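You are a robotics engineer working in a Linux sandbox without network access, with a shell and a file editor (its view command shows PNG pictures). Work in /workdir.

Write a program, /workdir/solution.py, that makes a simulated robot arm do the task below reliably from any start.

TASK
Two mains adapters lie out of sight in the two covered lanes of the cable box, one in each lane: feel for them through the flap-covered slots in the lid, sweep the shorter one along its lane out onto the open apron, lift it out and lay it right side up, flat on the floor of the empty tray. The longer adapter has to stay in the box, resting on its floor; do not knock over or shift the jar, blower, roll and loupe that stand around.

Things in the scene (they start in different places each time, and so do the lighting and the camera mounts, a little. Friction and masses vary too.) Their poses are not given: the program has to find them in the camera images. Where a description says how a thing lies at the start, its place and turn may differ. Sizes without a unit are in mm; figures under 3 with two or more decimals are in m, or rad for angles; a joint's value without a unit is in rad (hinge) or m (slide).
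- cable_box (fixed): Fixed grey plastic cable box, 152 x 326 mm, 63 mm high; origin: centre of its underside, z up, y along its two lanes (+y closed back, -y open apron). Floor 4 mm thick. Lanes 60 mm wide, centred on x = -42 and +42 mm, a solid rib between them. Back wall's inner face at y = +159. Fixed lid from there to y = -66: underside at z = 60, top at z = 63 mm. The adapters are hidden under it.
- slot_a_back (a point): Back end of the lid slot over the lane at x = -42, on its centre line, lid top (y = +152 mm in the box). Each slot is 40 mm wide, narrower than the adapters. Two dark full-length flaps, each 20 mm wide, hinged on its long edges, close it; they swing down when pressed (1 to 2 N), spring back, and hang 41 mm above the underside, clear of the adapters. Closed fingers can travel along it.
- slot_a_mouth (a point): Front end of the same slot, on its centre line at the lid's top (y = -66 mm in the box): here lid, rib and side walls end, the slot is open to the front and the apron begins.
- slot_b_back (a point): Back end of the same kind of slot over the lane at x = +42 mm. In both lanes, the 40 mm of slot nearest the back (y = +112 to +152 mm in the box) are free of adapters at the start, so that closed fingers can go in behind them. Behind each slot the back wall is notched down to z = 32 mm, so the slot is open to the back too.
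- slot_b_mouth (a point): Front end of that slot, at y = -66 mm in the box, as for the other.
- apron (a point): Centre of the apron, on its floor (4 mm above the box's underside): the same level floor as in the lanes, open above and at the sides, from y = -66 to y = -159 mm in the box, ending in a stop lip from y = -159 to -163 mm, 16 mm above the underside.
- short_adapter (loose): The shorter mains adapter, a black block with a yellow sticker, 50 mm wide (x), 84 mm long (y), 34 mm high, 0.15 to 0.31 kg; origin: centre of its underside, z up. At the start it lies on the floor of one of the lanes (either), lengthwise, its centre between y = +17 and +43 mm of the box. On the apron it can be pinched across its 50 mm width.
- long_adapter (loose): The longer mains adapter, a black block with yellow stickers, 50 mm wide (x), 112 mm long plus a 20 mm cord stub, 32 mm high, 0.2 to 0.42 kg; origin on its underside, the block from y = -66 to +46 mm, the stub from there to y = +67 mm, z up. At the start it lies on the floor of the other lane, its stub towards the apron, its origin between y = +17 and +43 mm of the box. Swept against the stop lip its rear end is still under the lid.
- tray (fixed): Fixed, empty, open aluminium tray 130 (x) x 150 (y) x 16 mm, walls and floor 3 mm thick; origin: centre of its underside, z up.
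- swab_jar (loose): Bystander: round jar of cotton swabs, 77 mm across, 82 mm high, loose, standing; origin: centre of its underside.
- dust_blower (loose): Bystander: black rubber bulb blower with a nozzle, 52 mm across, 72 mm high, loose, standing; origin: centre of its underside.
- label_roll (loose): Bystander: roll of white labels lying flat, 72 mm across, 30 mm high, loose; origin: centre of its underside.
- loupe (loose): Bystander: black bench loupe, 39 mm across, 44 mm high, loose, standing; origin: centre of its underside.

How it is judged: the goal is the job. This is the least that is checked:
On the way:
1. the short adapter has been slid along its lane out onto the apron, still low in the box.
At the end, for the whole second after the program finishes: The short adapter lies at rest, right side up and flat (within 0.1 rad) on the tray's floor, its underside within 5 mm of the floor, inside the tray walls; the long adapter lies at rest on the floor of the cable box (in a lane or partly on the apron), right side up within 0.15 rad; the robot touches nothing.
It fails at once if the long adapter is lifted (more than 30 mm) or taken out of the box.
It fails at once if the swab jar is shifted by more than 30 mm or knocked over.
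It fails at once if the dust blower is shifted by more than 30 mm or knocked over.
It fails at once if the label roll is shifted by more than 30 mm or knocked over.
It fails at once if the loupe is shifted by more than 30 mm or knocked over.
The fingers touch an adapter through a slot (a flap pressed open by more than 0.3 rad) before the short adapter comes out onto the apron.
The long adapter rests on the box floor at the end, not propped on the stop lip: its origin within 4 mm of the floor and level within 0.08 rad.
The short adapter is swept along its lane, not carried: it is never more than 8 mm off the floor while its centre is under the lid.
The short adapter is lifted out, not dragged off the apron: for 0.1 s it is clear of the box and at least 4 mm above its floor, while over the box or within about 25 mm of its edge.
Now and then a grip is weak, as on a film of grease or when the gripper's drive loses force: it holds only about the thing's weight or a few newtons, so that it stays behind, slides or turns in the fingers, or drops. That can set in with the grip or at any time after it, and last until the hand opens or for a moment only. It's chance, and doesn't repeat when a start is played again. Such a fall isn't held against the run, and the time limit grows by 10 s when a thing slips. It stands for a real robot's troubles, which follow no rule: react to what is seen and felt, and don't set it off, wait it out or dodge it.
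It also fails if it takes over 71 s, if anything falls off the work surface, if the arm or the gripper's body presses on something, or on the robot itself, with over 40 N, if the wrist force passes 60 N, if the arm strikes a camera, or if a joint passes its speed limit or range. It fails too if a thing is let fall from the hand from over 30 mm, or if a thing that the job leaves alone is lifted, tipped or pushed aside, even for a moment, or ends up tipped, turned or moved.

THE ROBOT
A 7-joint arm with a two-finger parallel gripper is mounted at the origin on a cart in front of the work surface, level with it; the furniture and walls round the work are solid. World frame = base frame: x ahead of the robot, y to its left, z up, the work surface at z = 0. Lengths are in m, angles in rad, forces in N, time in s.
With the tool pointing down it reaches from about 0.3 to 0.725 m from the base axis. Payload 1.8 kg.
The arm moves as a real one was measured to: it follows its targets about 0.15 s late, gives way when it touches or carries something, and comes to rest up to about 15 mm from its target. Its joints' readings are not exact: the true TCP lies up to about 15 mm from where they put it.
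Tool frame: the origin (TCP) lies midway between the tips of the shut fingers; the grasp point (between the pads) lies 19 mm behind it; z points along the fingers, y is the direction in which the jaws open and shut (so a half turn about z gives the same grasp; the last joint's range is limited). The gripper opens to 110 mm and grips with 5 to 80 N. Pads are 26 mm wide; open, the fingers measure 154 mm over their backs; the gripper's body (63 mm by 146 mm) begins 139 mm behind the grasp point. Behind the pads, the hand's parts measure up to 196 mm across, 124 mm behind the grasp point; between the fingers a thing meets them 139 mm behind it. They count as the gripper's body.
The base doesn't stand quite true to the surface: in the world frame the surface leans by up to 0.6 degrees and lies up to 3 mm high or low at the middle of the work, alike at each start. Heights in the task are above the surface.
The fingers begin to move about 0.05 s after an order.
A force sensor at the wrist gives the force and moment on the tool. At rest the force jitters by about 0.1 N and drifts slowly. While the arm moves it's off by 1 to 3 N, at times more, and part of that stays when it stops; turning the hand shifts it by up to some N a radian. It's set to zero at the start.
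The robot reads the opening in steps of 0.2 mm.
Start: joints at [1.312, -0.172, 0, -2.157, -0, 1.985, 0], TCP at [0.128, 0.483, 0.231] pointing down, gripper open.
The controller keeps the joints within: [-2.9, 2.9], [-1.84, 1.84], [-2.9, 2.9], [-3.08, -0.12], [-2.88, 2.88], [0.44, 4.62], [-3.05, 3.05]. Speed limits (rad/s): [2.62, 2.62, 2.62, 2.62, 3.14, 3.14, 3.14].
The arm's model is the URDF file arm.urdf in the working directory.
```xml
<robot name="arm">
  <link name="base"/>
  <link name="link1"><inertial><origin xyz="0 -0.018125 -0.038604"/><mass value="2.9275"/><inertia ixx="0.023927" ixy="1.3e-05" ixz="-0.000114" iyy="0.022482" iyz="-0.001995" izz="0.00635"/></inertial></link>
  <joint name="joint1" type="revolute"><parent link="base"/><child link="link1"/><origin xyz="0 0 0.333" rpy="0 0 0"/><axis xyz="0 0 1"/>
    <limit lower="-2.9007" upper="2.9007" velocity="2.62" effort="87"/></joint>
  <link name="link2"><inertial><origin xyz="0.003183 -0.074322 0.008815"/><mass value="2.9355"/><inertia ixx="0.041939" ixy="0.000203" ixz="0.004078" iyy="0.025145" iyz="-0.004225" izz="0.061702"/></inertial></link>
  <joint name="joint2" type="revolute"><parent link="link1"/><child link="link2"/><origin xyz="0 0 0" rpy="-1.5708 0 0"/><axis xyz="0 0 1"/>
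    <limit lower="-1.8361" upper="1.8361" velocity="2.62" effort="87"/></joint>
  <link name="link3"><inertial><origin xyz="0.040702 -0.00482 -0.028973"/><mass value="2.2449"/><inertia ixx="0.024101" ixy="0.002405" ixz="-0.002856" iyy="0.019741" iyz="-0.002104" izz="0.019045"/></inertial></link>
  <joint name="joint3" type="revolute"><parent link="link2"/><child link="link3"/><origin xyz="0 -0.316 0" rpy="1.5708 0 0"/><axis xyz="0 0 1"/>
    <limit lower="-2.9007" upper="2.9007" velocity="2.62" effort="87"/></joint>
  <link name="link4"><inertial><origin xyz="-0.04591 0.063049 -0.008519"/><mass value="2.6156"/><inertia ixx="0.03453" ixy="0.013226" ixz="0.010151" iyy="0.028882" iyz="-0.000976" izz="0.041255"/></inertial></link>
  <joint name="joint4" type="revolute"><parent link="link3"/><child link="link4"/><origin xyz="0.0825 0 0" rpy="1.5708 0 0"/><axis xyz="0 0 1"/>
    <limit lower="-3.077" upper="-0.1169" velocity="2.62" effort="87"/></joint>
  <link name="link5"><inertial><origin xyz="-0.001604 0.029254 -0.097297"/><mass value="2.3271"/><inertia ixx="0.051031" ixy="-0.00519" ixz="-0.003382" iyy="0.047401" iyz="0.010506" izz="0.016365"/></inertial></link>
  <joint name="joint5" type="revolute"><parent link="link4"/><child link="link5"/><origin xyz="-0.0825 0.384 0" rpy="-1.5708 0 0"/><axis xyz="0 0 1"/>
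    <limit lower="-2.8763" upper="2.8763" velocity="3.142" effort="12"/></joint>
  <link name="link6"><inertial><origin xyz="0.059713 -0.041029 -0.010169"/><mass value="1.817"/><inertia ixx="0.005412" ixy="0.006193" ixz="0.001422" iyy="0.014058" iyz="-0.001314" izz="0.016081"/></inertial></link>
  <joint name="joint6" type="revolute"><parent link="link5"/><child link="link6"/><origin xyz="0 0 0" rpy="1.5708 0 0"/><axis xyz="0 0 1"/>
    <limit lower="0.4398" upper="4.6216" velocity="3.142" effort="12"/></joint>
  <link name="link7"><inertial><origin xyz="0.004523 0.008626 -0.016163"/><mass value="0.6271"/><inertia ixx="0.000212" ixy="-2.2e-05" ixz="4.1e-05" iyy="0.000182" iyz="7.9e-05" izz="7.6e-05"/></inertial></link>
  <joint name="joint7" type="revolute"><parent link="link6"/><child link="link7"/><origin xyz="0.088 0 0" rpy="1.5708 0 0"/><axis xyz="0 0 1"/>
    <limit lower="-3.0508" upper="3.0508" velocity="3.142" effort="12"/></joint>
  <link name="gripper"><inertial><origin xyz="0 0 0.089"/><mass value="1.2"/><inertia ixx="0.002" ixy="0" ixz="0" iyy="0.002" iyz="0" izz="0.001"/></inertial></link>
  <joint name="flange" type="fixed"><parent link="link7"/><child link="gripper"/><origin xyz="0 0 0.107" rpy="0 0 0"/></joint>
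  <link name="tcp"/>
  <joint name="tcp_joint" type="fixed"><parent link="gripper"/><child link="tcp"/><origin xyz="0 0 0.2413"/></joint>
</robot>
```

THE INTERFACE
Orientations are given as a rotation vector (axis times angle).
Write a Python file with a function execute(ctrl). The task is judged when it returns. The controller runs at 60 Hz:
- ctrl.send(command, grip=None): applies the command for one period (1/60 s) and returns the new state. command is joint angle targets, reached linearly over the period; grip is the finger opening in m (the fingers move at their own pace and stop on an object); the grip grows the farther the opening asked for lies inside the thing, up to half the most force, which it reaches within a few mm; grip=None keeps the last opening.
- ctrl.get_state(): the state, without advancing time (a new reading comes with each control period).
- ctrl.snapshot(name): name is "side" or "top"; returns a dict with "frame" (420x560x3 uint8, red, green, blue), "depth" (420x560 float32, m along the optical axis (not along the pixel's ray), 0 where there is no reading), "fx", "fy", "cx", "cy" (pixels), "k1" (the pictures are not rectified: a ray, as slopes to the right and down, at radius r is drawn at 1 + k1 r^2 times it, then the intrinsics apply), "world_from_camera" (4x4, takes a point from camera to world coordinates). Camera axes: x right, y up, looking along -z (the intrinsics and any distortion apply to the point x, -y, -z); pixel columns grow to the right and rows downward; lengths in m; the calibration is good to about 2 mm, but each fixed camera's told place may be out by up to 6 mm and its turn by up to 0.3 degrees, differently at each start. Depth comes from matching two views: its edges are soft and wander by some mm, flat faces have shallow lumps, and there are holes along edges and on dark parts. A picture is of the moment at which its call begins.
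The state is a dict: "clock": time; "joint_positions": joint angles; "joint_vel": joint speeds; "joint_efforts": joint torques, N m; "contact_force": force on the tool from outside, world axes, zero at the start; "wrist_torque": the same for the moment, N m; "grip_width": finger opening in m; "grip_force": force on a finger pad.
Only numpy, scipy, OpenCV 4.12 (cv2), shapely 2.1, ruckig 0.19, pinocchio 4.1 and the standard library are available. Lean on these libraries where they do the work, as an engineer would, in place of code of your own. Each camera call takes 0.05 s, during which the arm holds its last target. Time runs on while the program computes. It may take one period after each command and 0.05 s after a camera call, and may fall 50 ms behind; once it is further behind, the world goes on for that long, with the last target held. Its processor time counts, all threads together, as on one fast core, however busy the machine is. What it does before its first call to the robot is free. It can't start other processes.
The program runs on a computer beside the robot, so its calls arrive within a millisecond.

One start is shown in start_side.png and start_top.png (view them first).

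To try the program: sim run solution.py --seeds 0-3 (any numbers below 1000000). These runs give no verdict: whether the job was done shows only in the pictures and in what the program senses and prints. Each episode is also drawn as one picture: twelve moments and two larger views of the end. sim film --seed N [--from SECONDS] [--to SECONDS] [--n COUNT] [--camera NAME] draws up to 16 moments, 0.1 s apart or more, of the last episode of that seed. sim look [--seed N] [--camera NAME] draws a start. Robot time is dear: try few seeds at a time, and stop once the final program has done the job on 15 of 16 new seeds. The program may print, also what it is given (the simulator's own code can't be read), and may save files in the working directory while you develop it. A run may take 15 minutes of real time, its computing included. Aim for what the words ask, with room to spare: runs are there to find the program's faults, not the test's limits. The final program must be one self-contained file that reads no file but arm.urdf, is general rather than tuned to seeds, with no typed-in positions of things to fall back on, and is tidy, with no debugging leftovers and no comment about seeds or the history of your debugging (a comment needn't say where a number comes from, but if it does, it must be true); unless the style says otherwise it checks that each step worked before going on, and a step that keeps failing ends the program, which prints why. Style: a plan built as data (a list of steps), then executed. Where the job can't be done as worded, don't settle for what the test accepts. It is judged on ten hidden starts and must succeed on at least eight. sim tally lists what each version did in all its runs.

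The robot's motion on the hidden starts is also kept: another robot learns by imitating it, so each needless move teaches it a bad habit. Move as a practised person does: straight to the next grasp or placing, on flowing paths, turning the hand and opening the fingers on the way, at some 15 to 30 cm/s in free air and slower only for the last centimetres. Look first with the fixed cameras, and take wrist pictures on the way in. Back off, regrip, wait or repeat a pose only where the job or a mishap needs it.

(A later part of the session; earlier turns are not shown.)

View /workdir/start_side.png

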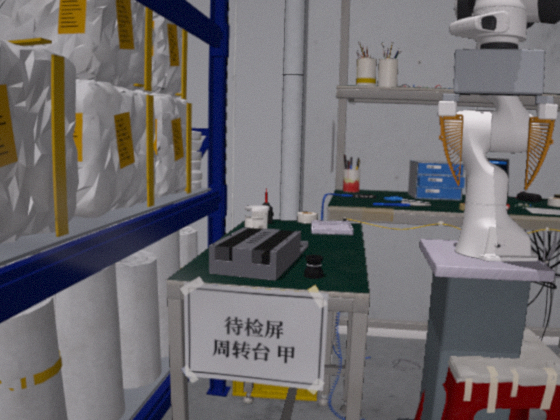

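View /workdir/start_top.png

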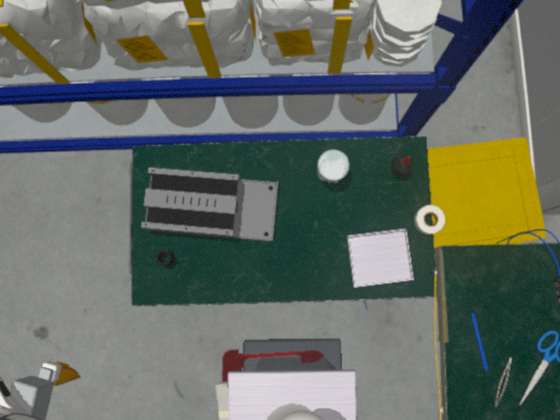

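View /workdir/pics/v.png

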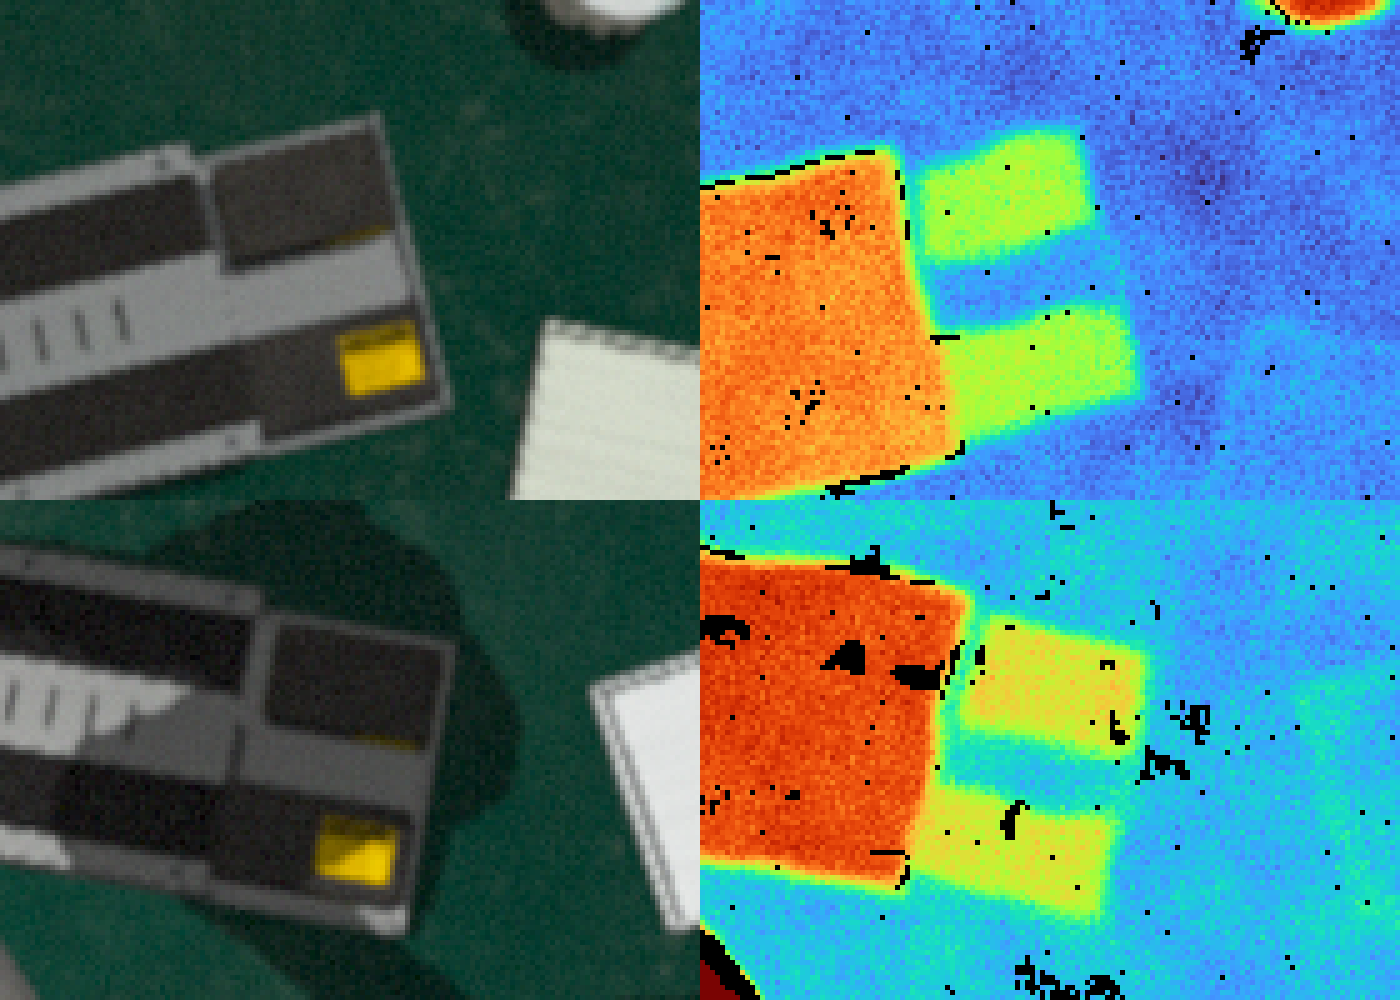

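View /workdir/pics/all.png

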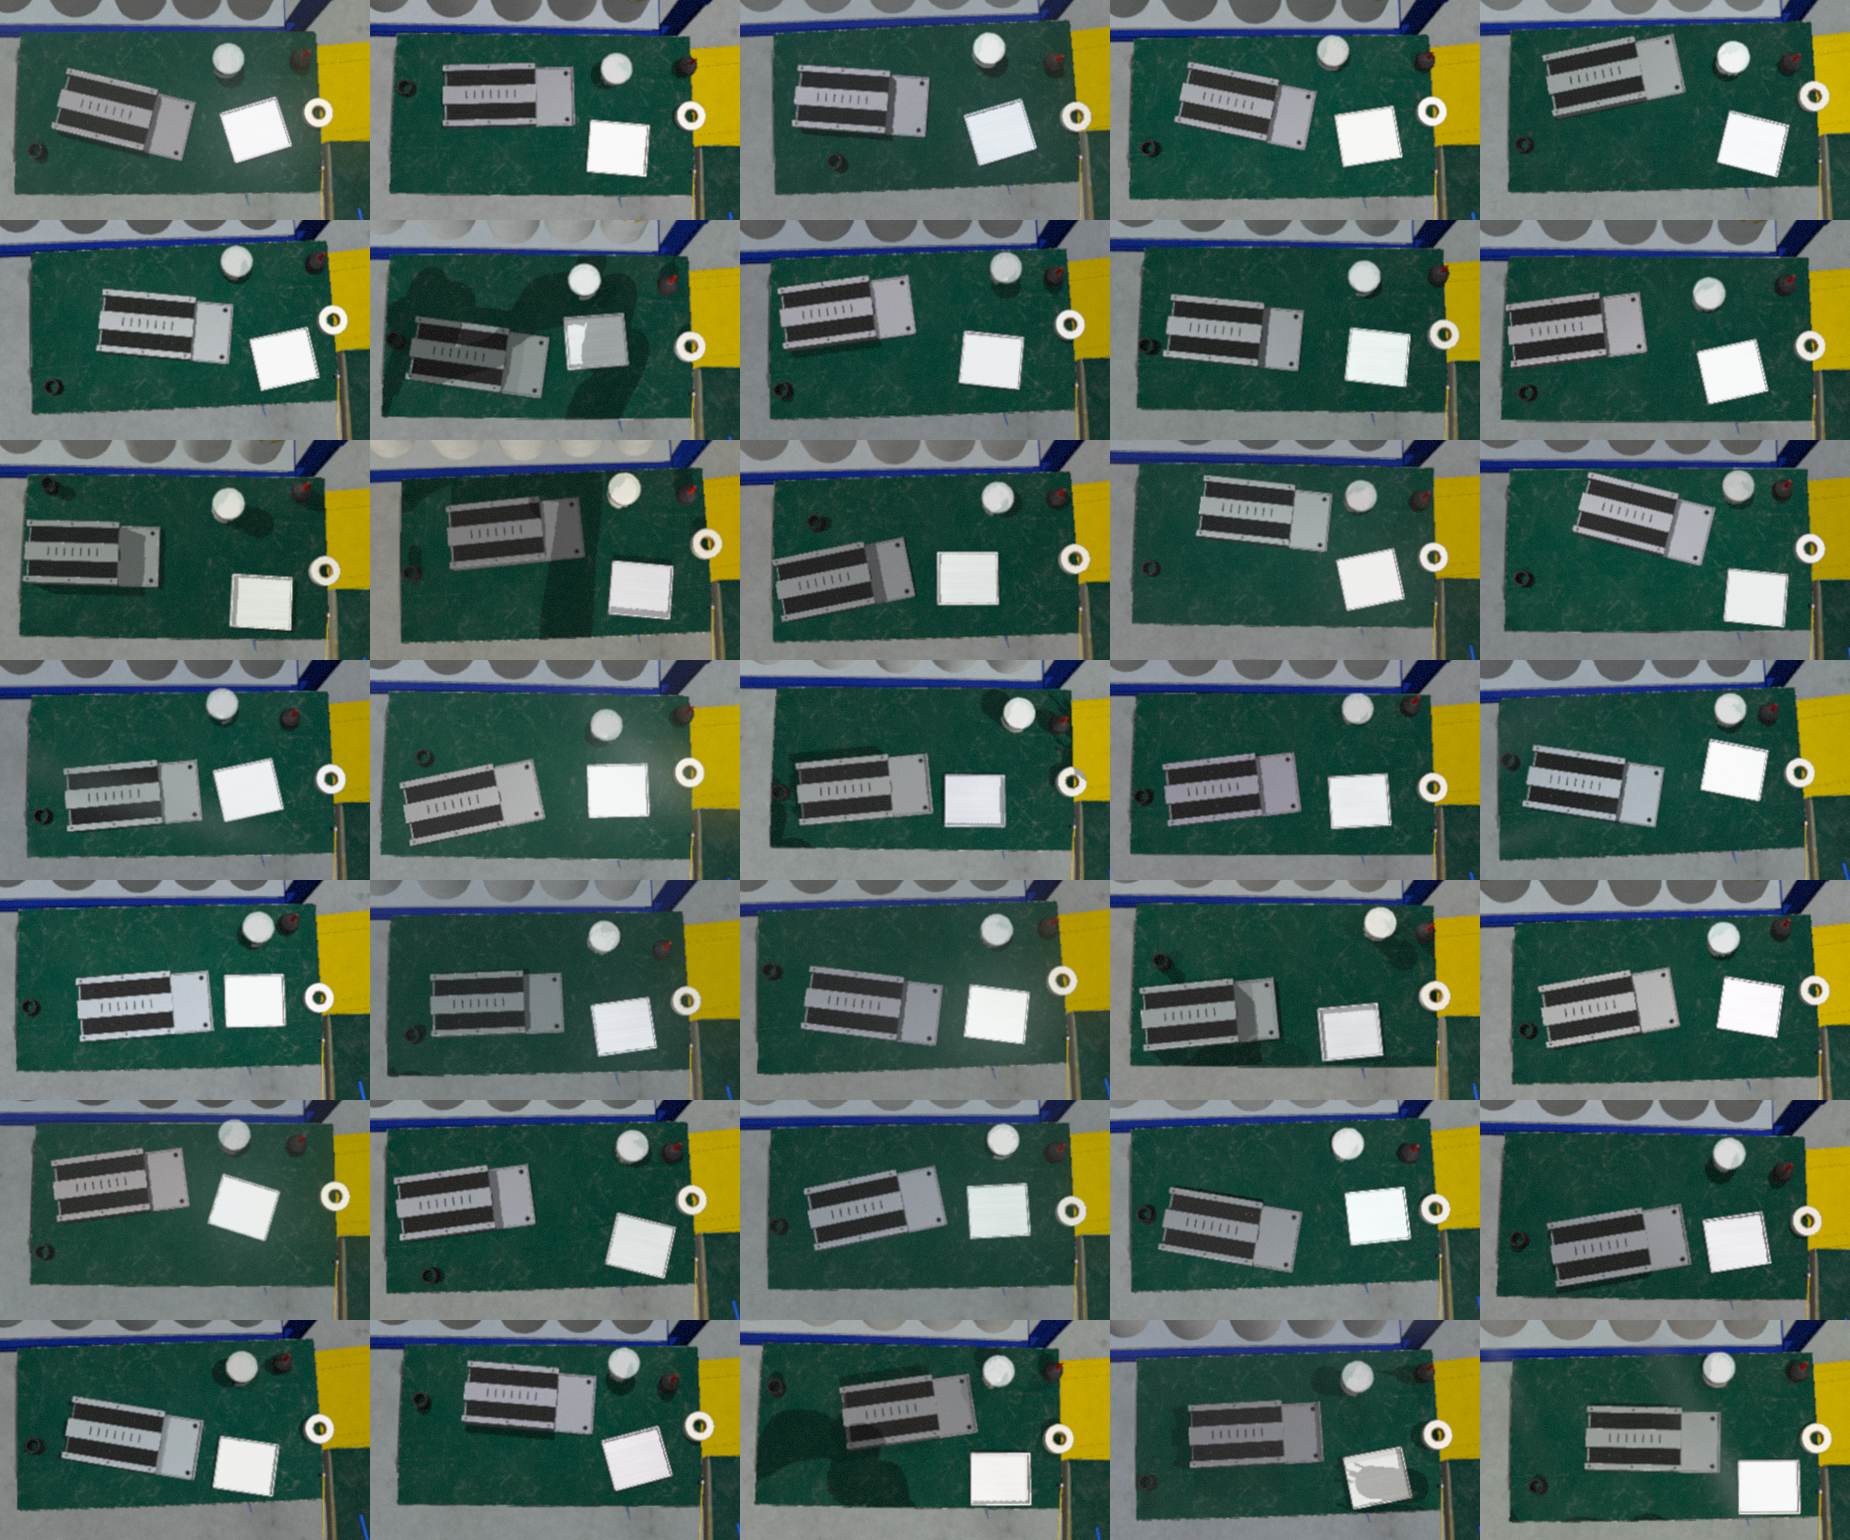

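```bash
cd /workdir; cat > solution.py <<'E'
"""Feel for the shorter adapter in the cable box, sweep it out and lay it in the tray.

The top camera finds the box and the tray; the side camera then measures where the fingers
really are relative to the box. The adapters are told apart by where the fingers meet their
rear ends, and the choice is confirmed by where the sweep ends at the stop lip.
The job is the list PLAN at the end of the file. Lengths are in m.
"""
from collections import Counter, deque
from dataclasses import dataclass, field
from typing import Callable

import cv2
import numpy as np
import pinocchio as pin
import ruckig
import shapely
from scipy.ndimage import map_coordinates

cv2.setNumThreads(1)

# The cable box, in its own frame.
BOX_WIDTH, BOX_FLOOR, BOX_BACK, BOX_FRONT = 0.152, 0.004, 0.163, -0.163
LID_TOP, NOTCH_TOP, LIP_FACE = 0.063, 0.032, -0.159
LANES = (-0.042, 0.042)
SLOT_HALF_WIDTH, SLOT_BACK, SLOT_MOUTH = 0.020, 0.152, -0.066

# The adapters and the tray.
SHORT_WIDTH, SHORT_LENGTH, SHORT_HEIGHT = 0.050, 0.084, 0.034
LONG_BLOCK, LONG_OVERALL = 0.112, 0.133
SHORT_REAR_MIN, LONG_REAR_MIN = 0.059, 0.083  # frontmost starting place of each rear end
TRAY_SIZE, TRAY_RIM, TRAY_SHEET = np.array([0.130, 0.150]), 0.016, 0.003

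# The hand.
BODY_HALF_LENGTH = 0.073
FINGER_LEAD = 0.0055   # the shut fingers meet an adapter this far ahead of the TCP
TIP_OVERHANG = 0.002   # the tips are seen this far beyond the TCP
OPEN, SQUEEZE = 0.076, 0.036
GRASP_DEPTH = 0.027    # tips below the adapter's top

# Heights of the finger tips in and over the box.
SIGHT_HEIGHT, CLEAR_HEIGHT, FLAP_CLEAR_HEIGHT, SWEEP_HEIGHT = 0.105, 0.080, 0.048, 0.025
ENTRY_Y = 0.138
FEEL_TOLERANCE = 0.004

FAST, BRISK, SWEEP, PRESS, GENTLE = 0.28, 0.16, 0.11, 0.07, 0.04  # m/s
JAM_FORCE, STOP_FORCE, LANDING_FORCE = 16.0, 5.0, 4.0             # N
TOUCH_MOMENT = 0.10                                               # N m
DT = 1 / 60
MAX_TRIES = 4


class Failure(Exception):
    """A step did not work."""


class Blocked(Failure):
    """The hand met something unexpected."""


class Lost(Failure):
    """The adapter is not where it should be."""


class WrongAdapter(Failure):
    """The adapter being swept is the long one."""


# ---------------------------------------------------------------- geometry

def rot_z(angle):
    return pin.rpy.rpyToMatrix(0.0, 0.0, float(angle))


def tool_down(yaw):
    return rot_z(yaw) @ np.diag([1.0, -1.0, -1.0])


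def grid(*axes):
    return np.stack(np.meshgrid(*axes), axis=-1).reshape(-1, len(axes))


class Frame:
    """An upright frame: an origin and a turn about z."""

    def __init__(self, origin, yaw):
        self.origin, self.yaw, self.axes = np.array(origin, float), yaw, rot_z(yaw)

    def world(self, points):
        return np.asarray(points) @ self.axes.T + self.origin

    def local(self, points):
        return (np.asarray(points) - self.origin) @ self.axes


# ---------------------------------------------------------------- vision

class View:
    """One picture and its camera model."""

    def __init__(self, shot):
        self.rgb = shot["frame"].astype(np.float32)
        self.grey = cv2.cvtColor(self.rgb, cv2.COLOR_RGB2GRAY)
        self.green = self.rgb[..., 1] > 1.2 * self.rgb[..., 0] + 4
        self.depth = shot["depth"]
        self.matrix = np.array([[shot["fx"], 0, shot["cx"]], [0, shot["fy"], shot["cy"]], [0, 0, 1]])
        self.k1 = shot["k1"]
        pose = np.asarray(shot["world_from_camera"])
        self.axes, self.eye = pose[:3, :3] * [1, -1, -1], pose[:3, 3]

    def project(self, points):
        seen = (points - self.eye) @ self.axes
        slope = seen[..., :2] / seen[..., 2:]
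        slope = slope * (1 + self.k1 * (slope ** 2).sum(-1, keepdims=True))
        return slope * np.diag(self.matrix)[:2] + self.matrix[:2, 2]

    def rays(self, pixels):
        """World vectors through the pixels, of unit length along the optical axis."""
        pixels = np.asarray(pixels, float).reshape(-1, 1, 2)
        slope = cv2.undistortPoints(pixels, self.matrix, np.array([self.k1, 0, 0, 0]))[:, 0]
        return np.c_[slope, np.ones(len(slope))] @ self.axes.T

    def cloud(self):
        """The world point of every pixel, NaN where there is no depth."""
        rows, cols = self.depth.shape
        rays = self.rays(grid(np.arange(cols), np.arange(rows))).reshape(rows, cols, 3)
        return self.eye + rays * np.where(self.depth > 0, self.depth, np.nan)[..., None]

    def sample(self, image, points, order=1):
        pixels = self.project(points)
        return map_coordinates(image, [pixels[..., 1], pixels[..., 0]], order=order, mode="nearest")

    def rectangle(self, outline, height):
        """Frame (y along the length) and size of the level rectangle round a pixel outline."""
        rays = self.rays(outline)
        points = self.eye + rays * (height - self.eye[2]) / rays[:, 2:]
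        centre, size, angle = cv2.minAreaRect(points[:, :2].astype(np.float32))
        angle += 90 * (size[0] > size[1])
        return Frame([*centre, 0], np.radians(angle)), np.sort(size)

    def range_error(self, points):
        """How much farther along the line of sight a surface lies than the points expected on it."""
        along = (points - self.eye) @ self.axes[:, 2]
        errors = (self.sample(self.depth, points, order=0) / along - 1) * np.linalg.norm(points - self.eye, axis=1)
        errors = errors[abs(errors) < 0.035]
        if len(errors) < len(points) / 4:
            raise Failure("too little depth on the hand or the box's back")
        return np.median(errors)


def outlines(mask, min_width=5):
    mask = cv2.morphologyEx(mask.astype(np.uint8), cv2.MORPH_CLOSE, np.ones((3, 3)))
    mask = cv2.morphologyEx(mask, cv2.MORPH_OPEN, np.ones((min_width, min_width)))
    return cv2.findContours(mask, cv2.RETR_EXTERNAL, cv2.CHAIN_APPROX_NONE)[0]


def find_rectangle(view, mask, size, height, name):
    """The frame of the patch in the mask that best matches a rectangle of the given size."""
    patches = [view.rectangle(outline, height) for outline in outlines(mask)]
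    misfits = [np.abs(found - size).max() for _, found in patches]
    if not patches or min(misfits) > 0.025:
        raise Failure(f"cannot see the {name}")
    return patches[np.argmin(misfits)][0]


def edge_samples(edges):
    """Points, and directions from dark to light, along edges given as (start, end, direction, count)."""
    points = np.vstack([np.linspace(start, end, count) for start, end, _, count in edges])
    normals = np.vstack([np.tile(normal, (count, 1)) for _, _, normal, count in edges])
    return points, normals


def slot_edges():
    """The outlines of the dark flaps in the lid."""
    edges = []
    for x in LANES:
        for side, y in ((-1, SLOT_MOUTH), (1, SLOT_BACK)):
            rim = x + side * SLOT_HALF_WIDTH
            edges.append(((rim, SLOT_MOUTH + 0.008, LID_TOP), (rim, SLOT_BACK - 0.008, LID_TOP), (side, 0, 0), 16))
            edges.append(((x - 0.014, y, LID_TOP), (x + 0.014, y, LID_TOP), (0, side, 0), 8))
    return edge_samples(edges)


def back_edges():
    """The edges seen from behind the box: its foot, the notches and the slots' sides."""
    edges = [((-0.07, BOX_BACK, 0), (0.07, BOX_BACK, 0), (0, 0, 1), 30)]
    for x in LANES:
        edges.append(((x - 0.014, BOX_BACK, NOTCH_TOP), (x + 0.014, BOX_BACK, NOTCH_TOP), (0, 0, -1), 12))
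        for side in (-1, 1):
            rim = x + side * SLOT_HALF_WIDTH
            edges.append(((rim, 0, LID_TOP), (rim, SLOT_BACK, LID_TOP), (side, 0, 0), 8))
            edges.append(((rim, BOX_BACK, NOTCH_TOP + 0.004), (rim, BOX_BACK, LID_TOP - 0.005), (side, 0, 0), 8))
    return edge_samples(edges)


def fit_edges(view, frame, edges, motions, searches):
    """Shift the edges by the mix of motions (each a displacement per point) that best fits the picture.

    Each search is a (reach, step) grid round the best mix so far. Returns the mix and a score up to 1.
    """
    points, across = frame.world(edges[0]), edges[1] @ frame.axes.T * np.array([0.001, 0.003])[:, None, None]
    best = np.zeros(len(motions))
    for reach, step in searches:
        mixes = best + grid(*[np.arange(-reach, reach + step / 2, step)] * len(motions))
        moved = points + np.tensordot(mixes, motions, 1)[:, None]
        contrast = view.sample(view.grey, moved + across) - view.sample(view.grey, moved - across)
        scores = np.tanh(contrast / 30).mean((1, 2))
        best = mixes[scores.argmax()]
    return best, scores.max()


class Scene:
    """The box, the tray and the bystanders, from a top picture taken with the arm out of the way."""

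    def __init__(self, view):
        cloud = view.cloud()
        in_reach = (cloud[..., 0] > 0.25) & (cloud[..., 0] < 0.80) & (abs(cloud[..., 1]) < 0.55)
        table = cloud[in_reach & view.green & (abs(cloud[..., 2]) < 0.03)]
        if len(table) < 1000:
            raise Failure("cannot see the table")
        self.plane = np.linalg.lstsq(np.c_[table[:, :2], np.ones(len(table))], table[:, 2], rcond=None)[0]
        height = np.where(in_reach, self.height(cloud), np.nan)
        low_and_grey = ~view.green & (abs(height) < 0.022)
        self.was_clear = cv2.dilate((height > 0.022).astype(np.uint8), np.ones((3, 3))) == 0
        self.box = self.find_box(view, height, low_and_grey)
        local = self.box.local(cloud)
        off_box = (abs(local[..., 0]) > BOX_WIDTH / 2 + 0.008) | (abs(local[..., 1]) > BOX_BACK + 0.008)
        self.tray = find_rectangle(view, low_and_grey & off_box, TRAY_SIZE, TRAY_RIM, "tray")
        standing = cv2.erode((off_box & (height > 0.022)).astype(np.uint8), np.ones((3, 3))) > 0
        self.obstacles = np.c_[cloud[standing][:, :2], height[standing]]

    def height(self, cloud):
        return cloud[..., 2] - cloud[..., :2] @ self.plane[:2] - self.plane[2]

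    @staticmethod
    def find_box(view, height, low_and_grey):
        lid = find_rectangle(view, abs(height - LID_TOP) < 0.023, [BOX_WIDTH, BOX_BACK - SLOT_MOUTH], LID_TOP, "box")
        to_origin = -(BOX_BACK + SLOT_MOUTH) / 2
        either_way = [Frame(lid.world([0, to_origin, 0]), lid.yaw), Frame(lid.world([0, -to_origin, 0]), lid.yaw + np.pi)]
        apron = grid(np.linspace(-0.06, 0.06, 7), np.linspace(LIP_FACE + 0.01, SLOT_MOUTH - 0.015, 7), [BOX_FLOOR])
        box = max(either_way, key=lambda f: view.sample(low_and_grey.astype(np.float32), f.world(apron)).mean())
        edges, radius = slot_edges(), 0.1
        turn = np.cross([0, 0, 1 / radius], edges[0] @ box.axes.T)
        motions = np.array([np.broadcast_to(axis, turn.shape) for axis in np.eye(3)[:2]] + [turn])
        (dx, dy, arc), score = fit_edges(view, box, edges, motions, ((0.008, 0.002), (0.0015, 0.0005), (0.0004, 0.0002)))
        if score < 0.3:
            raise Failure("cannot make out the slots in the lid")
        return Frame(box.origin + [dx, dy, 0], box.yaw + arc / radius)

    def find_adapter(self, view, ignored_lane):
        """The frame, at the centre of its top, of the dark block that was not in the first picture."""
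        cloud = view.cloud()
        height, local = self.height(cloud), self.box.local(cloud)
        free = self.was_clear.copy()
        if ignored_lane is not None:
            free &= ~((abs(local[..., 0] - ignored_lane) < 0.035) & (abs(local[..., 1]) < BOX_BACK + 0.01))
        raised = free & (height > 0.022) & (height < 0.10) & (view.grey < 110)
        patch = max(outlines(raised), key=cv2.contourArea, default=None)
        if patch is None or cv2.contourArea(patch) < 150:
            raise Failure("cannot see the short adapter")
        core = cv2.drawContours(np.zeros(height.shape, np.uint8), [patch], 0, 1, cv2.FILLED) > 0
        top = np.nanmedian(height[core])
        near = cv2.dilate(core.astype(np.uint8), np.ones((7, 7))) > 0
        black = near & free & ~view.green & (view.grey < 1.6 * np.median(view.grey[core]))
        outline = max(outlines(black, 7), key=cv2.contourArea, default=patch)
        frame, size = view.rectangle(outline, top - SHORT_HEIGHT / 2)
        if top > SHORT_HEIGHT + 0.012 and (size[0] < SHORT_WIDTH - 0.005 or size[1] < SHORT_LENGTH - 0.015):
            raise Failure("the short adapter has fallen onto its side or end")
        return Frame(frame.origin + [0, 0, top], frame.yaw)

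    def tallest_near(self, start, end, radius=0.075):
        """Height of the highest thing to be cleared on a straight way."""
        way = shapely.LineString([start[:2], end[:2]]).buffer(radius)
        return self.obstacles[shapely.contains_xy(way, *self.obstacles[:, :2].T), 2].max(initial=TRAY_RIM)


def box_offset(view, box):
    """Where the side camera sees the box, relative to where it is thought to be."""
    sight = box.world([0, BOX_BACK, NOTCH_TOP]) - view.eye
    sight /= np.linalg.norm(sight)
    sideways = np.cross(sight, [0, 0, 1]) / np.linalg.norm(sight[:2])
    square = np.array([sideways, np.cross(sideways, sight)])
    mix, score = fit_edges(view, box, back_edges(), square[:, None], ((0.024, 0.003), (0.003, 0.0006)))
    if score < 0.25:
        raise Failure("cannot make out the box's back")
    wall = np.vstack([grid(np.linspace(-0.062, 0.062, 21), [BOX_BACK], [0.010, 0.016, 0.022]),
                      grid([-0.008, 0, 0.008], [BOX_BACK], [0.030, 0.038, 0.046])])
    return mix @ square + sight * view.range_error(box.world(wall) + mix @ square)


def finger_tip_pixel(view, tip, axis):
    """The middle of the lower edge of the shut orange fingers, searched for round the expected tip."""
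    zoom, expected = 4, view.project(tip)
    left, top = np.round(expected).astype(int) - [30, 45]
    patch = cv2.resize(view.rgb[top:top + 65, left:left + 60], None, fx=zoom, fy=zoom)
    red, green, blue = np.moveaxis(patch, -1, 0)
    chroma = red - blue
    hue = (green - blue) / np.maximum(chroma, 1)
    pure = (chroma > 20) & (chroma > 0.5 * red) & (hue > 0.35) & (hue < 0.8)
    if pure.sum() < 100 * zoom ** 2:
        raise Failure("cannot see the fingers")
    orange = (chroma > 0.5 * np.median(chroma[pure])) & (chroma > 0.25 * red) & (hue > 0.25) & (hue < 0.9)
    outline = max(outlines(orange, 2 * zoom + 1), key=cv2.contourArea)
    fingers = cv2.drawContours(np.zeros(orange.shape, np.uint8), [outline], 0, 1, cv2.FILLED)
    widths = fingers.sum(1)
    bottom = np.nonzero(widths > 5 * zoom)[0].max()
    rows = np.arange(max(bottom - 20 * zoom, 0), bottom - 2 * zoom)
    middles = fingers[rows] @ np.arange(fingers.shape[1]) / np.maximum(widths[rows], 1)
    lean = view.project(tip - 0.04 * axis) - expected
    column = np.median(middles + (bottom - rows) * lean[0] / lean[1])
    return np.array([left, top]) + (np.array([column, bottom + 0.5]) + 0.5) / zoom - 0.5


def hand_offset(view, tcp, axes):
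    """Where the side camera sees the hand, relative to where it is thought to be."""
    tip = tcp + TIP_OVERHANG * axes[:, 2]
    ray = view.rays(finger_tip_pixel(view, tip, axes[:, 2]))[0]
    across = view.eye + ray * ((tip - view.eye) @ view.axes[:, 2]) - tip
    facing = np.sign((view.eye - tcp) @ axes[:, 1])
    body_end = grid(np.linspace(-0.016, 0.016, 7), [facing * BODY_HALF_LENGTH], np.linspace(-0.215, -0.175, 9))
    return across + ray / np.linalg.norm(ray) * view.range_error(body_end @ axes.T + tcp + across)


# ---------------------------------------------------------------- motion

class Stroke:
    """A jerk-limited decay of an (x, y, z, yaw) offset. Overlapping strokes add up to a flowing path."""

    def __init__(self, offset, velocity, max_velocity, max_acceleration):
        request = ruckig.InputParameter(4)
        request.current_position, request.current_velocity = list(offset), list(velocity)
        request.target_position = [0.0] * 4
        request.max_velocity, request.max_acceleration = list(max_velocity), list(max_acceleration)
        request.max_jerk = list(7 * max_acceleration)
        self.trajectory, self.time = ruckig.Trajectory(4), 0.0
        ruckig.Ruckig(4).calculate(request, self.trajectory)

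    def advance(self):
        """Offset and velocity one period on."""
        self.time = min(self.time + DT, self.trajectory.duration)
        return np.array(self.trajectory.at_time(self.time)[:2])

    @property
    def done(self):
        return self.time >= self.trajectory.duration


class Arm:
    """Moves the downward-pointing hand, making up for the servo's lag, friction and sag."""

    # Servo model, fitted to recorded motions and joint torques.
    JOINT_STIFFNESS = np.diag([40.0, 30, 50, 25, 35, 25, 10])
    JOINT_DAMPING = np.diag([4, 6, 5, 5, 3, 1.7, 0.9])
    FLANGE_STIFFNESS = np.diag([750.0] * 3 + [15.0] * 3)
    FLANGE_DAMPING = np.diag([33.0] * 3 + [1.9] * 3)
    ROTOR_INERTIA = np.diag([0.05, 0.25, 0.1, 0.07, 0.05, 0.05, 0.03])
    FRICTION = np.array([0.95, 1.2, 0.63, 0.85, 0.72, 0.8, 0.43])
    SAG = np.array([0, -2.0, 0, 0.6, 0, 0, 0])
    DELAY = 5  # periods

    IK_JOINTS = [0, 1, 3, 4, 5, 6]  # the redundant third joint stays put
    TRIM_STEP = np.array([0.002] * 3 + [0.01] * 3)
    TURN_RADIUS = 0.14              # counts a turn as a path of this length per rad
    ACCELERATION = 0.7

    def __init__(self, ctrl):
        self.model = pin.buildModelFromUrdf("arm.urdf")
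        self.data = self.model.createData()
        self.tcp_frame, self.flange_frame = self.model.getFrameId("tcp"), self.model.getFrameId("gripper")
        self.ctrl, self.grip, self.trimming = ctrl, None, True
        self.offset = np.zeros(3)  # from the joints' idea of the TCP to the true one
        self.wrenches = deque(maxlen=24)
        self.read(ctrl.get_state())
        self.goal = np.r_[self.tcp, np.arctan2(self.axes[1, 0], self.axes[0, 0])]
        self.point, self.velocity, self.strokes = self.goal.copy(), np.zeros(4), []
        self.recent = deque([self.point] * self.DELAY, maxlen=self.DELAY)
        self.q, self.qd = self.solve(self.point, self.state["joint_positions"]), np.zeros(7)
        self.drag, self.trim = np.zeros(7), np.zeros(6)

    @property
    def force(self):
        return np.mean(list(self.wrenches)[-2:], axis=0)[:3]

    def usual_wrench(self):
        """Force and moment over the last moments, leaving out the newest readings."""
        return np.median(list(self.wrenches)[:-4] or list(self.wrenches), axis=0)

    def read(self, state):
        self.state = state
        self.tcp, self.axes = self.forward(state["joint_positions"])
        self.wrenches.append(np.r_[state["contact_force"], state["wrist_torque"]])

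    def forward(self, q):
        pin.framesForwardKinematics(self.model, self.data, q)
        pose = self.data.oMf[self.tcp_frame]
        return pose.translation + self.offset, pose.rotation.copy()

    def jacobian(self, q, frame):
        return pin.computeFrameJacobian(self.model, self.data, q, frame, pin.LOCAL_WORLD_ALIGNED).copy()

    @staticmethod
    def error(point, tcp, axes):
        return np.r_[point[:3] - tcp, pin.log3(tool_down(point[3]) @ axes.T)]

    def solve(self, point, q):
        q = np.array(q)
        for _ in range(20):
            error = self.error(point, *self.forward(q))
            if abs(error).max() < 1e-6:
                return q
            q[self.IK_JOINTS] += np.linalg.solve(self.jacobian(q, self.tcp_frame)[:, self.IK_JOINTS], error)
        raise Failure("the place is out of reach")

    def recalibrate(self, correction):
        """Take the hand, at rest, to be further on by the correction than was thought."""
        self.offset = self.offset + correction
        self.goal = self.goal + np.r_[correction, 0]
        self.point = self.goal.copy()
        self.recent.extend([self.point] * self.DELAY)
        self.read(self.state)

    def tick(self):
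        self.point, self.velocity = np.array([self.goal, np.zeros(4)]) + sum(s.advance() for s in self.strokes)
        self.strokes = [s for s in self.strokes if not s.done]
        q = self.solve(self.point, self.q)
        qd = (q - self.q) / DT
        qdd = (qd - self.qd) / DT
        self.q, self.qd = q, qd
        flange = self.jacobian(q, self.flange_frame)
        self.drag += 0.4 * (self.FRICTION * np.tanh(qd / 0.015) + self.SAG - self.drag)
        torque = ((pin.crba(self.model, self.data, q) + self.ROTOR_INERTIA) @ qdd
                  + (self.JOINT_DAMPING + flange.T @ self.FLANGE_DAMPING @ flange) @ qd + self.drag)
        lead = np.linalg.solve(self.JOINT_STIFFNESS + flange.T @ self.FLANGE_STIFFNESS @ flange, torque)
        trim = np.linalg.pinv(self.jacobian(q, self.tcp_frame)) @ self.trim
        self.read(self.ctrl.send(q + lead + trim, self.grip))
        if self.trimming:
            error = np.clip(self.error(self.recent[0], self.tcp, self.axes), -self.TRIM_STEP, self.TRIM_STEP)
            self.trim = np.clip(self.trim + 2 * DT * error, -4 * self.TRIM_STEP, 4 * self.TRIM_STEP)
        self.recent.append(self.point)

    def length(self, offset):
        return max(np.linalg.norm(offset[:3]), abs(offset[3]) * self.TURN_RADIUS, 1e-6)

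    def move(self, position, speed, yaw=None, blend=0.0, until=None):
        """Head straight for a position, returning when within `blend` of it so the next move flows on.

        Returns True if `until` came true first; the hand then settles where it is.
        """
        goal = np.r_[position, self.goal[3] if yaw is None else yaw]
        offset = self.goal - goal
        share = abs(offset) / self.length(offset) + 1e-6
        self.strokes.append(Stroke(offset, np.zeros(4), share * speed, share * self.ACCELERATION))
        self.goal = goal
        while self.strokes and self.length(self.goal - self.point) > blend:
            self.tick()
            if until is not None and until():
                self.stop_at(self.tcp)
                return True
        return False

    def stop_at(self, position):
        """Drop the moves under way and come to rest at a position close by."""
        self.goal = np.r_[position, self.point[3] + 0.15 * self.velocity[3]]
        scale = np.array([1, 1, 1, 1 / self.TURN_RADIUS])
        self.strokes = [Stroke(self.point - self.goal, self.velocity, BRISK * scale, 1.2 * scale)]

    def coast(self):
        """Replace a sudden stop by a smooth run-out that the next move can carry on from."""
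        self.stop_at(self.point[:3] + 0.08 * self.velocity[:3])

    def wait_for(self, condition, timeout):
        for _ in range(round(timeout / DT)):
            if condition():
                return True
            self.tick()
        return False

    def pushed(self, limit, direction=None, usual=None):
        """A test for the force having grown by more than the limit, in one direction or in any."""
        usual = self.usual_wrench()[:3] if usual is None else usual
        if direction is None:
            return lambda: np.linalg.norm(self.force - usual) > limit
        return lambda: (self.force - usual) @ direction > limit

    def nearest_yaw(self, yaw, position):
        """Of the equivalent turns of the hand, the handiest that keeps the last joint mid-range."""
        bearing = np.arctan2(position[1], position[0])
        options = bearing + (yaw - bearing) % np.pi - np.array([0, np.pi])
        options = options[abs(options - bearing) < 2.5]
        return min(options, key=lambda option: abs(option - self.goal[3]) + 0.3 * abs(option - bearing))


# ---------------------------------------------------------------- the steps

UP = np.array([0.0, 0.0, 1.0])


@dataclass
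class Job:
    """What is known so far."""
    arm: Arm
    scene: Scene = None
    lane: float = None                         # the lane that the fingers are in
    touching: bool = False                     # whether they are up against its adapter
    rears: dict = field(default_factory=dict)  # lane -> y of the adapter's rear end as first felt
    long_out: float = None                     # the lane whose long adapter was pushed onto the apron
    free_force: np.ndarray = None              # the force read just before entering a slot
    adapter: Frame = None                      # the centre of the short adapter's top
    held_width: float = 0.0
    headroom: float = 0.022                    # between the carried adapter and what it passes over

    @property
    def box(self):
        return self.scene.box

    @property
    def tcp_in_box(self):
        return self.box.local(self.arm.tcp)

    def next_lane(self):
        """The lane of the short adapter if that is known, or else the nearest not yet felt.

        The long adapter's rear end lies further back than the short one's, bar a sliver of overlap.
        """
        unfelt = [x for x in LANES if x not in self.rears]
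        best = min(self.rears, key=self.rears.get, default=None)
        if not unfelt or (best is not None and self.rears[best] < LONG_REAR_MIN - FEEL_TOLERANCE):
            return best
        return min(unfelt, key=lambda x: np.linalg.norm(self.box.world([x, ENTRY_Y, 0])))

    def entry(self, height):
        """The point over the next lane, behind its adapter, from which the fingers go in."""
        lane = self.next_lane()
        y = min(ENTRY_Y, self.rears.get(lane, np.inf) + 0.035)
        return self.box.world([lane, y + 0.12 * (min(height, CLEAR_HEIGHT) - SWEEP_HEIGHT), height])

    def dropped(self):
        return self.arm.state["grip_width"] < self.held_width - 0.006

    def carry_height(self):
        hang = SHORT_HEIGHT - GRASP_DEPTH
        tallest = self.scene.tallest_near(self.arm.tcp, self.scene.tray.origin)
        return max(tallest + hang + self.headroom, self.adapter.origin[2] - GRASP_DEPTH + 0.02)


def survey(job):
    job.scene = Scene(View(job.arm.ctrl.snapshot("top")))


def approach_slot(job):
    arm, above = job.arm, job.entry(SIGHT_HEIGHT)
    arm.grip, arm.trimming = 0.0, True
    arm.move(above, FAST, yaw=arm.nearest_yaw(job.box.yaw, above))
    if not arm.wait_for(lambda: arm.state["grip_width"] < 0.003, 1.5):
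        raise Failure("the fingers do not shut")


def sight_fingers(job):
    arm = job.arm
    view = View(arm.ctrl.snapshot("side"))
    correction = hand_offset(view, arm.tcp, arm.axes) - box_offset(view, job.box)
    if np.linalg.norm(correction) > 0.04:
        raise Failure("the fingers are seen implausibly far from where they should be")
    arm.recalibrate(correction)


def enter_slot(job):
    arm = job.arm
    job.free_force = arm.usual_wrench()[:3]
    jammed = arm.pushed(JAM_FORCE)
    arm.move(job.entry(CLEAR_HEIGHT - 0.004), BRISK, blend=0.004)
    arm.trimming = False
    if arm.move(job.entry(SWEEP_HEIGHT), PRESS, blend=0.002, until=jammed):
        raise Blocked("the fingers do not pass the flaps")
    job.lane = job.next_lane()


def feel_for_adapter(job):
    """Slide forward until the adapter's drag adds a step to the steady drag of the flaps."""
    arm, box = job.arm, job.box
    run_up_end = box.local(arm.goal[:3])[1] - 0.014

    def touched():
        rise = (np.array(arm.wrenches)[-2:, 3:] - arm.usual_wrench()[3:]) @ box.axes[:, 0]
        return job.tcp_in_box[1] < run_up_end and rise.mean() > TOUCH_MOMENT

    # An adapter too light to be noticed counts as short; the sweep then shows whether it is.
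    arm.move(box.world([job.lane, SHORT_REAR_MIN - 0.012, SWEEP_HEIGHT]), GENTLE, blend=0.002, until=touched)
    job.touching = True
    job.rears.setdefault(job.lane, job.tcp_in_box[1] - FINGER_LEAD)
    print(f"lane at x = {job.lane * 1e3:+.0f} mm: rear end felt at y = {job.rears[job.lane] * 1e3:.0f} mm")
    if job.next_lane() == job.lane:
        arm.coast()


def sweep(job):
    """Push the adapter to the stop lip; where it stops gives its length."""
    arm, box = job.arm, job.box
    stopped = arm.pushed(STOP_FORCE, box.axes[:, 1])
    slow_from = LIP_FACE + LONG_BLOCK + FINGER_LEAD
    far_end = LIP_FACE + SHORT_LENGTH - 0.015
    if not ((job.tcp_in_box[1] > slow_from
             and arm.move(box.world([job.lane, slow_from, SWEEP_HEIGHT]), SWEEP, blend=0.002, until=stopped))
            or arm.move(box.world([job.lane, far_end, SWEEP_HEIGHT]), GENTLE, until=stopped)):
        raise Failure("no adapter came up against the stop lip")
    rear = job.tcp_in_box[1] - FINGER_LEAD
    if rear - LIP_FACE > LONG_OVERALL + 0.012:
        raise Blocked("the adapter sticks in its lane")
    if rear - LIP_FACE > (SHORT_LENGTH + LONG_BLOCK) / 2:
        if job.long_out is not None:
            raise Failure("neither adapter comes clear of the lid")
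        job.rears[job.lane], job.long_out = np.inf, job.lane
        raise WrongAdapter("this adapter stops with its rear end under the lid")
    job.adapter = Frame(box.world([job.lane, rear - SHORT_LENGTH / 2, BOX_FLOOR + SHORT_HEIGHT]), box.yaw)


def leave_slot(job):
    """Rise while sliding back: pulled straight up, the fingers can wedge between the flaps."""
    arm, box = job.arm, job.box
    y = job.tcp_in_box[1]
    slide = 0.018 if y < SLOT_MOUTH + 0.01 else 0.034
    snagged = arm.pushed(JAM_FORCE, -UP, job.free_force)
    job.touching = False
    if (arm.move(box.world([job.lane, y + slide, FLAP_CLEAR_HEIGHT]), SWEEP, blend=0.006, until=snagged)
            or arm.move(box.world([job.lane, y + slide, CLEAR_HEIGHT]), BRISK, blend=0.008, until=snagged)):
        arm.move(box.world([job.lane, y, SWEEP_HEIGHT]), PRESS)
        raise Blocked("a flap has caught the fingers")
    job.lane, arm.trimming = None, True


def change_slot(job):
    leave_slot(job)
    job.arm.move(job.entry(CLEAR_HEIGHT), FAST, blend=0.004)


def reach_over_adapter(job):
    arm, centre = job.arm, job.adapter.origin
    height = max(CLEAR_HEIGHT, job.scene.tallest_near(arm.tcp, centre, 0.06) + 0.015)
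    arm.grip = OPEN
    arm.move([*centre[:2], height], FAST, yaw=arm.nearest_yaw(job.adapter.yaw + np.pi / 2, centre), blend=0.02)
    if not arm.wait_for(lambda: arm.state["grip_width"] > OPEN - 0.008, 1.5):
        raise Failure("the fingers do not open")


def straddle_adapter(job):
    arm, top = job.arm, job.adapter.origin
    landed = arm.pushed(2 * LANDING_FORCE, UP)
    if (arm.move(top + 0.005 * UP, BRISK, blend=0.004, until=landed)
            or arm.move(top - GRASP_DEPTH * UP, PRESS, until=landed)):
        if top[2] - arm.tcp[2] < 0.012:
            raise Lost("the fingers have come down on something")
        arm.move(arm.tcp + 0.002 * UP, GENTLE)


def grip_adapter(job):
    arm = job.arm
    arm.grip, arm.trimming = SQUEEZE, False
    arm.wait_for(lambda: arm.state["grip_force"] > 20, 1.0)
    job.held_width = arm.state["grip_width"]
    if abs(job.held_width - SHORT_WIDTH) > 0.008:
        raise Lost(f"the fingers have closed to {job.held_width * 1e3:.0f} mm")


def lift_adapter(job):
    arm = job.arm
    caught = arm.pushed(JAM_FORCE, -UP)
    if arm.move([*arm.tcp[:2], job.carry_height()], BRISK, blend=0.006, until=lambda: job.dropped() or caught()):
        if job.dropped():
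            raise Lost("the adapter has slipped out of the fingers")
        raise Blocked("the adapter is caught on something")
    arm.trimming = True


def carry_adapter(job):
    arm, tray = job.arm, job.scene.tray
    bumped = arm.pushed(2.5 * LANDING_FORCE)
    if arm.move([*tray.origin[:2], arm.goal[2]], FAST, yaw=arm.nearest_yaw(tray.yaw + np.pi / 2, tray.origin),
                blend=0.012, until=lambda: job.dropped() or bumped()):
        if job.dropped():
            raise Lost("the adapter has slipped out of the fingers")
        job.headroom += 0.02
        raise Blocked("the adapter has bumped into something")


def lower_adapter(job):
    arm = job.arm
    seated = job.scene.tray.world([0, 0, TRAY_SHEET + SHORT_HEIGHT - GRASP_DEPTH])
    landed = arm.pushed(LANDING_FORCE, UP)

    def ended():
        return job.dropped() or landed()

    arm.trimming = False
    if not (arm.move(seated + 0.012 * UP, SWEEP, blend=0.003, until=ended)
            or arm.move(seated - 0.018 * UP, GENTLE, until=ended)):
        raise Failure("the tray's floor is not felt")
    if job.dropped():
        raise Lost("the adapter has slipped out of the fingers")


def open_fingers(job):
    arm = job.arm
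    arm.grip = OPEN
    if not arm.wait_for(lambda: arm.state["grip_width"] > OPEN - 0.010, 1.5):
        raise Failure("the fingers do not open")


def withdraw(job):
    """Up, and back towards the base and away from the box, out of the top camera's view of the work."""
    arm, tray = job.arm, job.scene.tray.origin
    bearing, box_bearing = np.arctan2(tray[1], tray[0]), np.arctan2(job.box.origin[1], job.box.origin[0])
    aside = rot_z(bearing + 0.25 * np.sign(bearing - box_bearing)) @ [0.33, 0, 0.15]
    height = max(CLEAR_HEIGHT, job.scene.tallest_near(arm.tcp, aside) + 0.03, arm.tcp[2])
    arm.trimming = True
    arm.move([*arm.tcp[:2], height], FAST, blend=0.025)
    arm.move(aside, FAST)


def check_tray(job):
    job.adapter = job.scene.find_adapter(View(job.arm.ctrl.snapshot("top")), job.long_out)
    corners = job.adapter.world(grid([-SHORT_WIDTH / 2, SHORT_WIDTH / 2], [-SHORT_LENGTH / 2, SHORT_LENGTH / 2], [0]))
    room = (TRAY_SIZE / 2 - TRAY_SHEET - abs(job.scene.tray.local(corners)[:, :2])).min()
    if room < 0.003:
        raise Lost("the adapter is not well inside the tray")
    print(f"the short adapter lies in the tray, {room * 1e3:.0f} mm from the nearest wall")


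# ---------------------------------------------------------------- the plan

@dataclass
class Step:
    name: str
    action: Callable
    recover: dict = field(default_factory=dict)  # kind of failure -> name of the step to go on from
    when: Callable = lambda job: True


def in_wrong_lane(job):
    return job.lane is not None and job.lane != job.next_lane()


def probe(which):
    """The steps that bring the fingers up against the adapter in the next lane, unless they are there."""
    change = f"change to the {which} slot"
    return [
        Step(change, change_slot, {Blocked: change}, when=in_wrong_lane),
        Step(f"enter the {which} slot", enter_slot, {Blocked: "approach"}, when=lambda job: job.lane is None),
        Step(f"feel in the {which} slot", feel_for_adapter, when=lambda job: not job.touching),
    ]


PLAN = [
    Step("survey", survey, {Failure: "survey"}),
    Step("approach", approach_slot),
    Step("sight the fingers", sight_fingers, {Failure: "sight the fingers"}),
    *probe("first"),
    *probe("other"),
    *probe("chosen"),
    Step("sweep", sweep, {Blocked: "sweep", WrongAdapter: "change to the chosen slot"}),
    Step("leave the slot", leave_slot, {Blocked: "leave the slot"}),
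    Step("reach", reach_over_adapter),
    Step("straddle", straddle_adapter, {Lost: "withdraw"}),
    Step("grip", grip_adapter, {Lost: "open"}),
    Step("lift", lift_adapter, {Lost: "open", Blocked: "lift"}),
    Step("carry", carry_adapter, {Lost: "open", Blocked: "lift"}),
    Step("lower", lower_adapter, {Lost: "open"}),
    Step("open", open_fingers),
    Step("withdraw", withdraw),
    Step("check", check_tray, {Lost: "reach", Failure: "check"}),
]


def execute(ctrl):
    job, failures, index = Job(Arm(ctrl)), Counter(), 0
    names = [step.name for step in PLAN]
    while index < len(PLAN):
        step = PLAN[index]
        try:
            if step.when(job):
                step.action(job)
            index += 1
        except Failure as failure:
            failures[step.name] += 1
            resume = step.recover.get(type(failure))
            if resume is None or failures[step.name] >= MAX_TRIES:
                print(f"giving up at '{step.name}': {failure}")
                job.arm.wait_for(lambda: not job.arm.strokes, 1.0)
                return
            print(f"'{step.name}' failed: {failure}; going on from '{resume}'")
            index = names.index(resume)
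E
cat > dev/hook.py <<'E'

# ---- development wrapper
import pickle
_execute=execute
def execute(ctrl):
    LOG=[];SH=[];cur=[''];J=[]
    class C:
        def get_state(s): return ctrl.get_state()
        def snapshot(s,n):
            r=ctrl.snapshot(n);SH.append((n,cur[0],r));return r
        def send(s,q,g=None):
            st=ctrl.send(q,g);a=J[0].arm;LOG.append((cur[0],a.recent[0].copy(),a.offset.copy(),q,st));return st
    def wrap(st):
        f=st.action
        def g(job):
            J[:]=[job];cur[0]=st.name
            try:f(job)
            finally:
                if job.scene: OUT.append(f"{st.name[:9]}@{job.arm.state['clock']:.1f}{np.round(job.tcp_in_box*1e3).astype(int).tolist()}")
        st.action=g
    OUT=[]
    for st in PLAN:wrap(st)
    try:_execute(C())
    finally:
        j=J[0];print(' '.join(OUT));print('offset',(j.arm.offset*1e3).round(1),'held',j.held_width,'box',j.box.origin.round(3),'in tray',None if j.adapter is None else (j.scene.tray.local(j.adapter.origin)*1e3).round(1))
        pickle.dump(dict(log=LOG,shots=SH,box=(j.box.origin,j.box.yaw)),open(f'dev/r_{j.box.origin[0]:.3f}_{j.box.origin[1]:.3f}.pkl','wb'))
E
cat > dev/t7.py <<'E'
import sys,pickle,glob,time;sys.path.insert(0,'.')
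from solution import *
for f in sorted(glob.glob('dev/snap*')):
    d=pickle.load(open(f,'rb'));t=time.time();s=Scene(View(d['top'][0]));print(time.time()-t,s.box.origin,s.box.yaw,s.tray.origin,s.tray.yaw,len(s.obstacles))
    for g in glob.glob(f'dev/e2_{s.box.origin[0]:.3f}*'):
        a=s.find_adapter(View(pickle.load(open(g,'rb'))['top']),-.042);print(' adapter',s.box.local(a.origin),a.yaw-s.box.yaw)
E
python3 dev/t7.py
```

```text
0.3082396984100342 [0.49451411 0.07759343 0.        ] 0.224402798108013 [ 0.41887105 -0.20524442  0.        ] 2.926756513717537 6887
0.2264082431793213 [0.56133728 0.19536178 0.        ] 6.079405663057633 [ 0.53392404 -0.13818088  0.        ] 0.2781332704891484 6690
0.21548128128051758 [0.52769172 0.12160687 0.        ] 0.042300788699517665 [ 0.45674706 -0.15487632  0.        ] 3.0143394930128093 6261
0.21497321128845215 [0.55789075 0.20050916 0.        ] 0.05392265865370101 [ 0.44721907 -0.09158397  0.        ] 0.2782229690836136 6848
```

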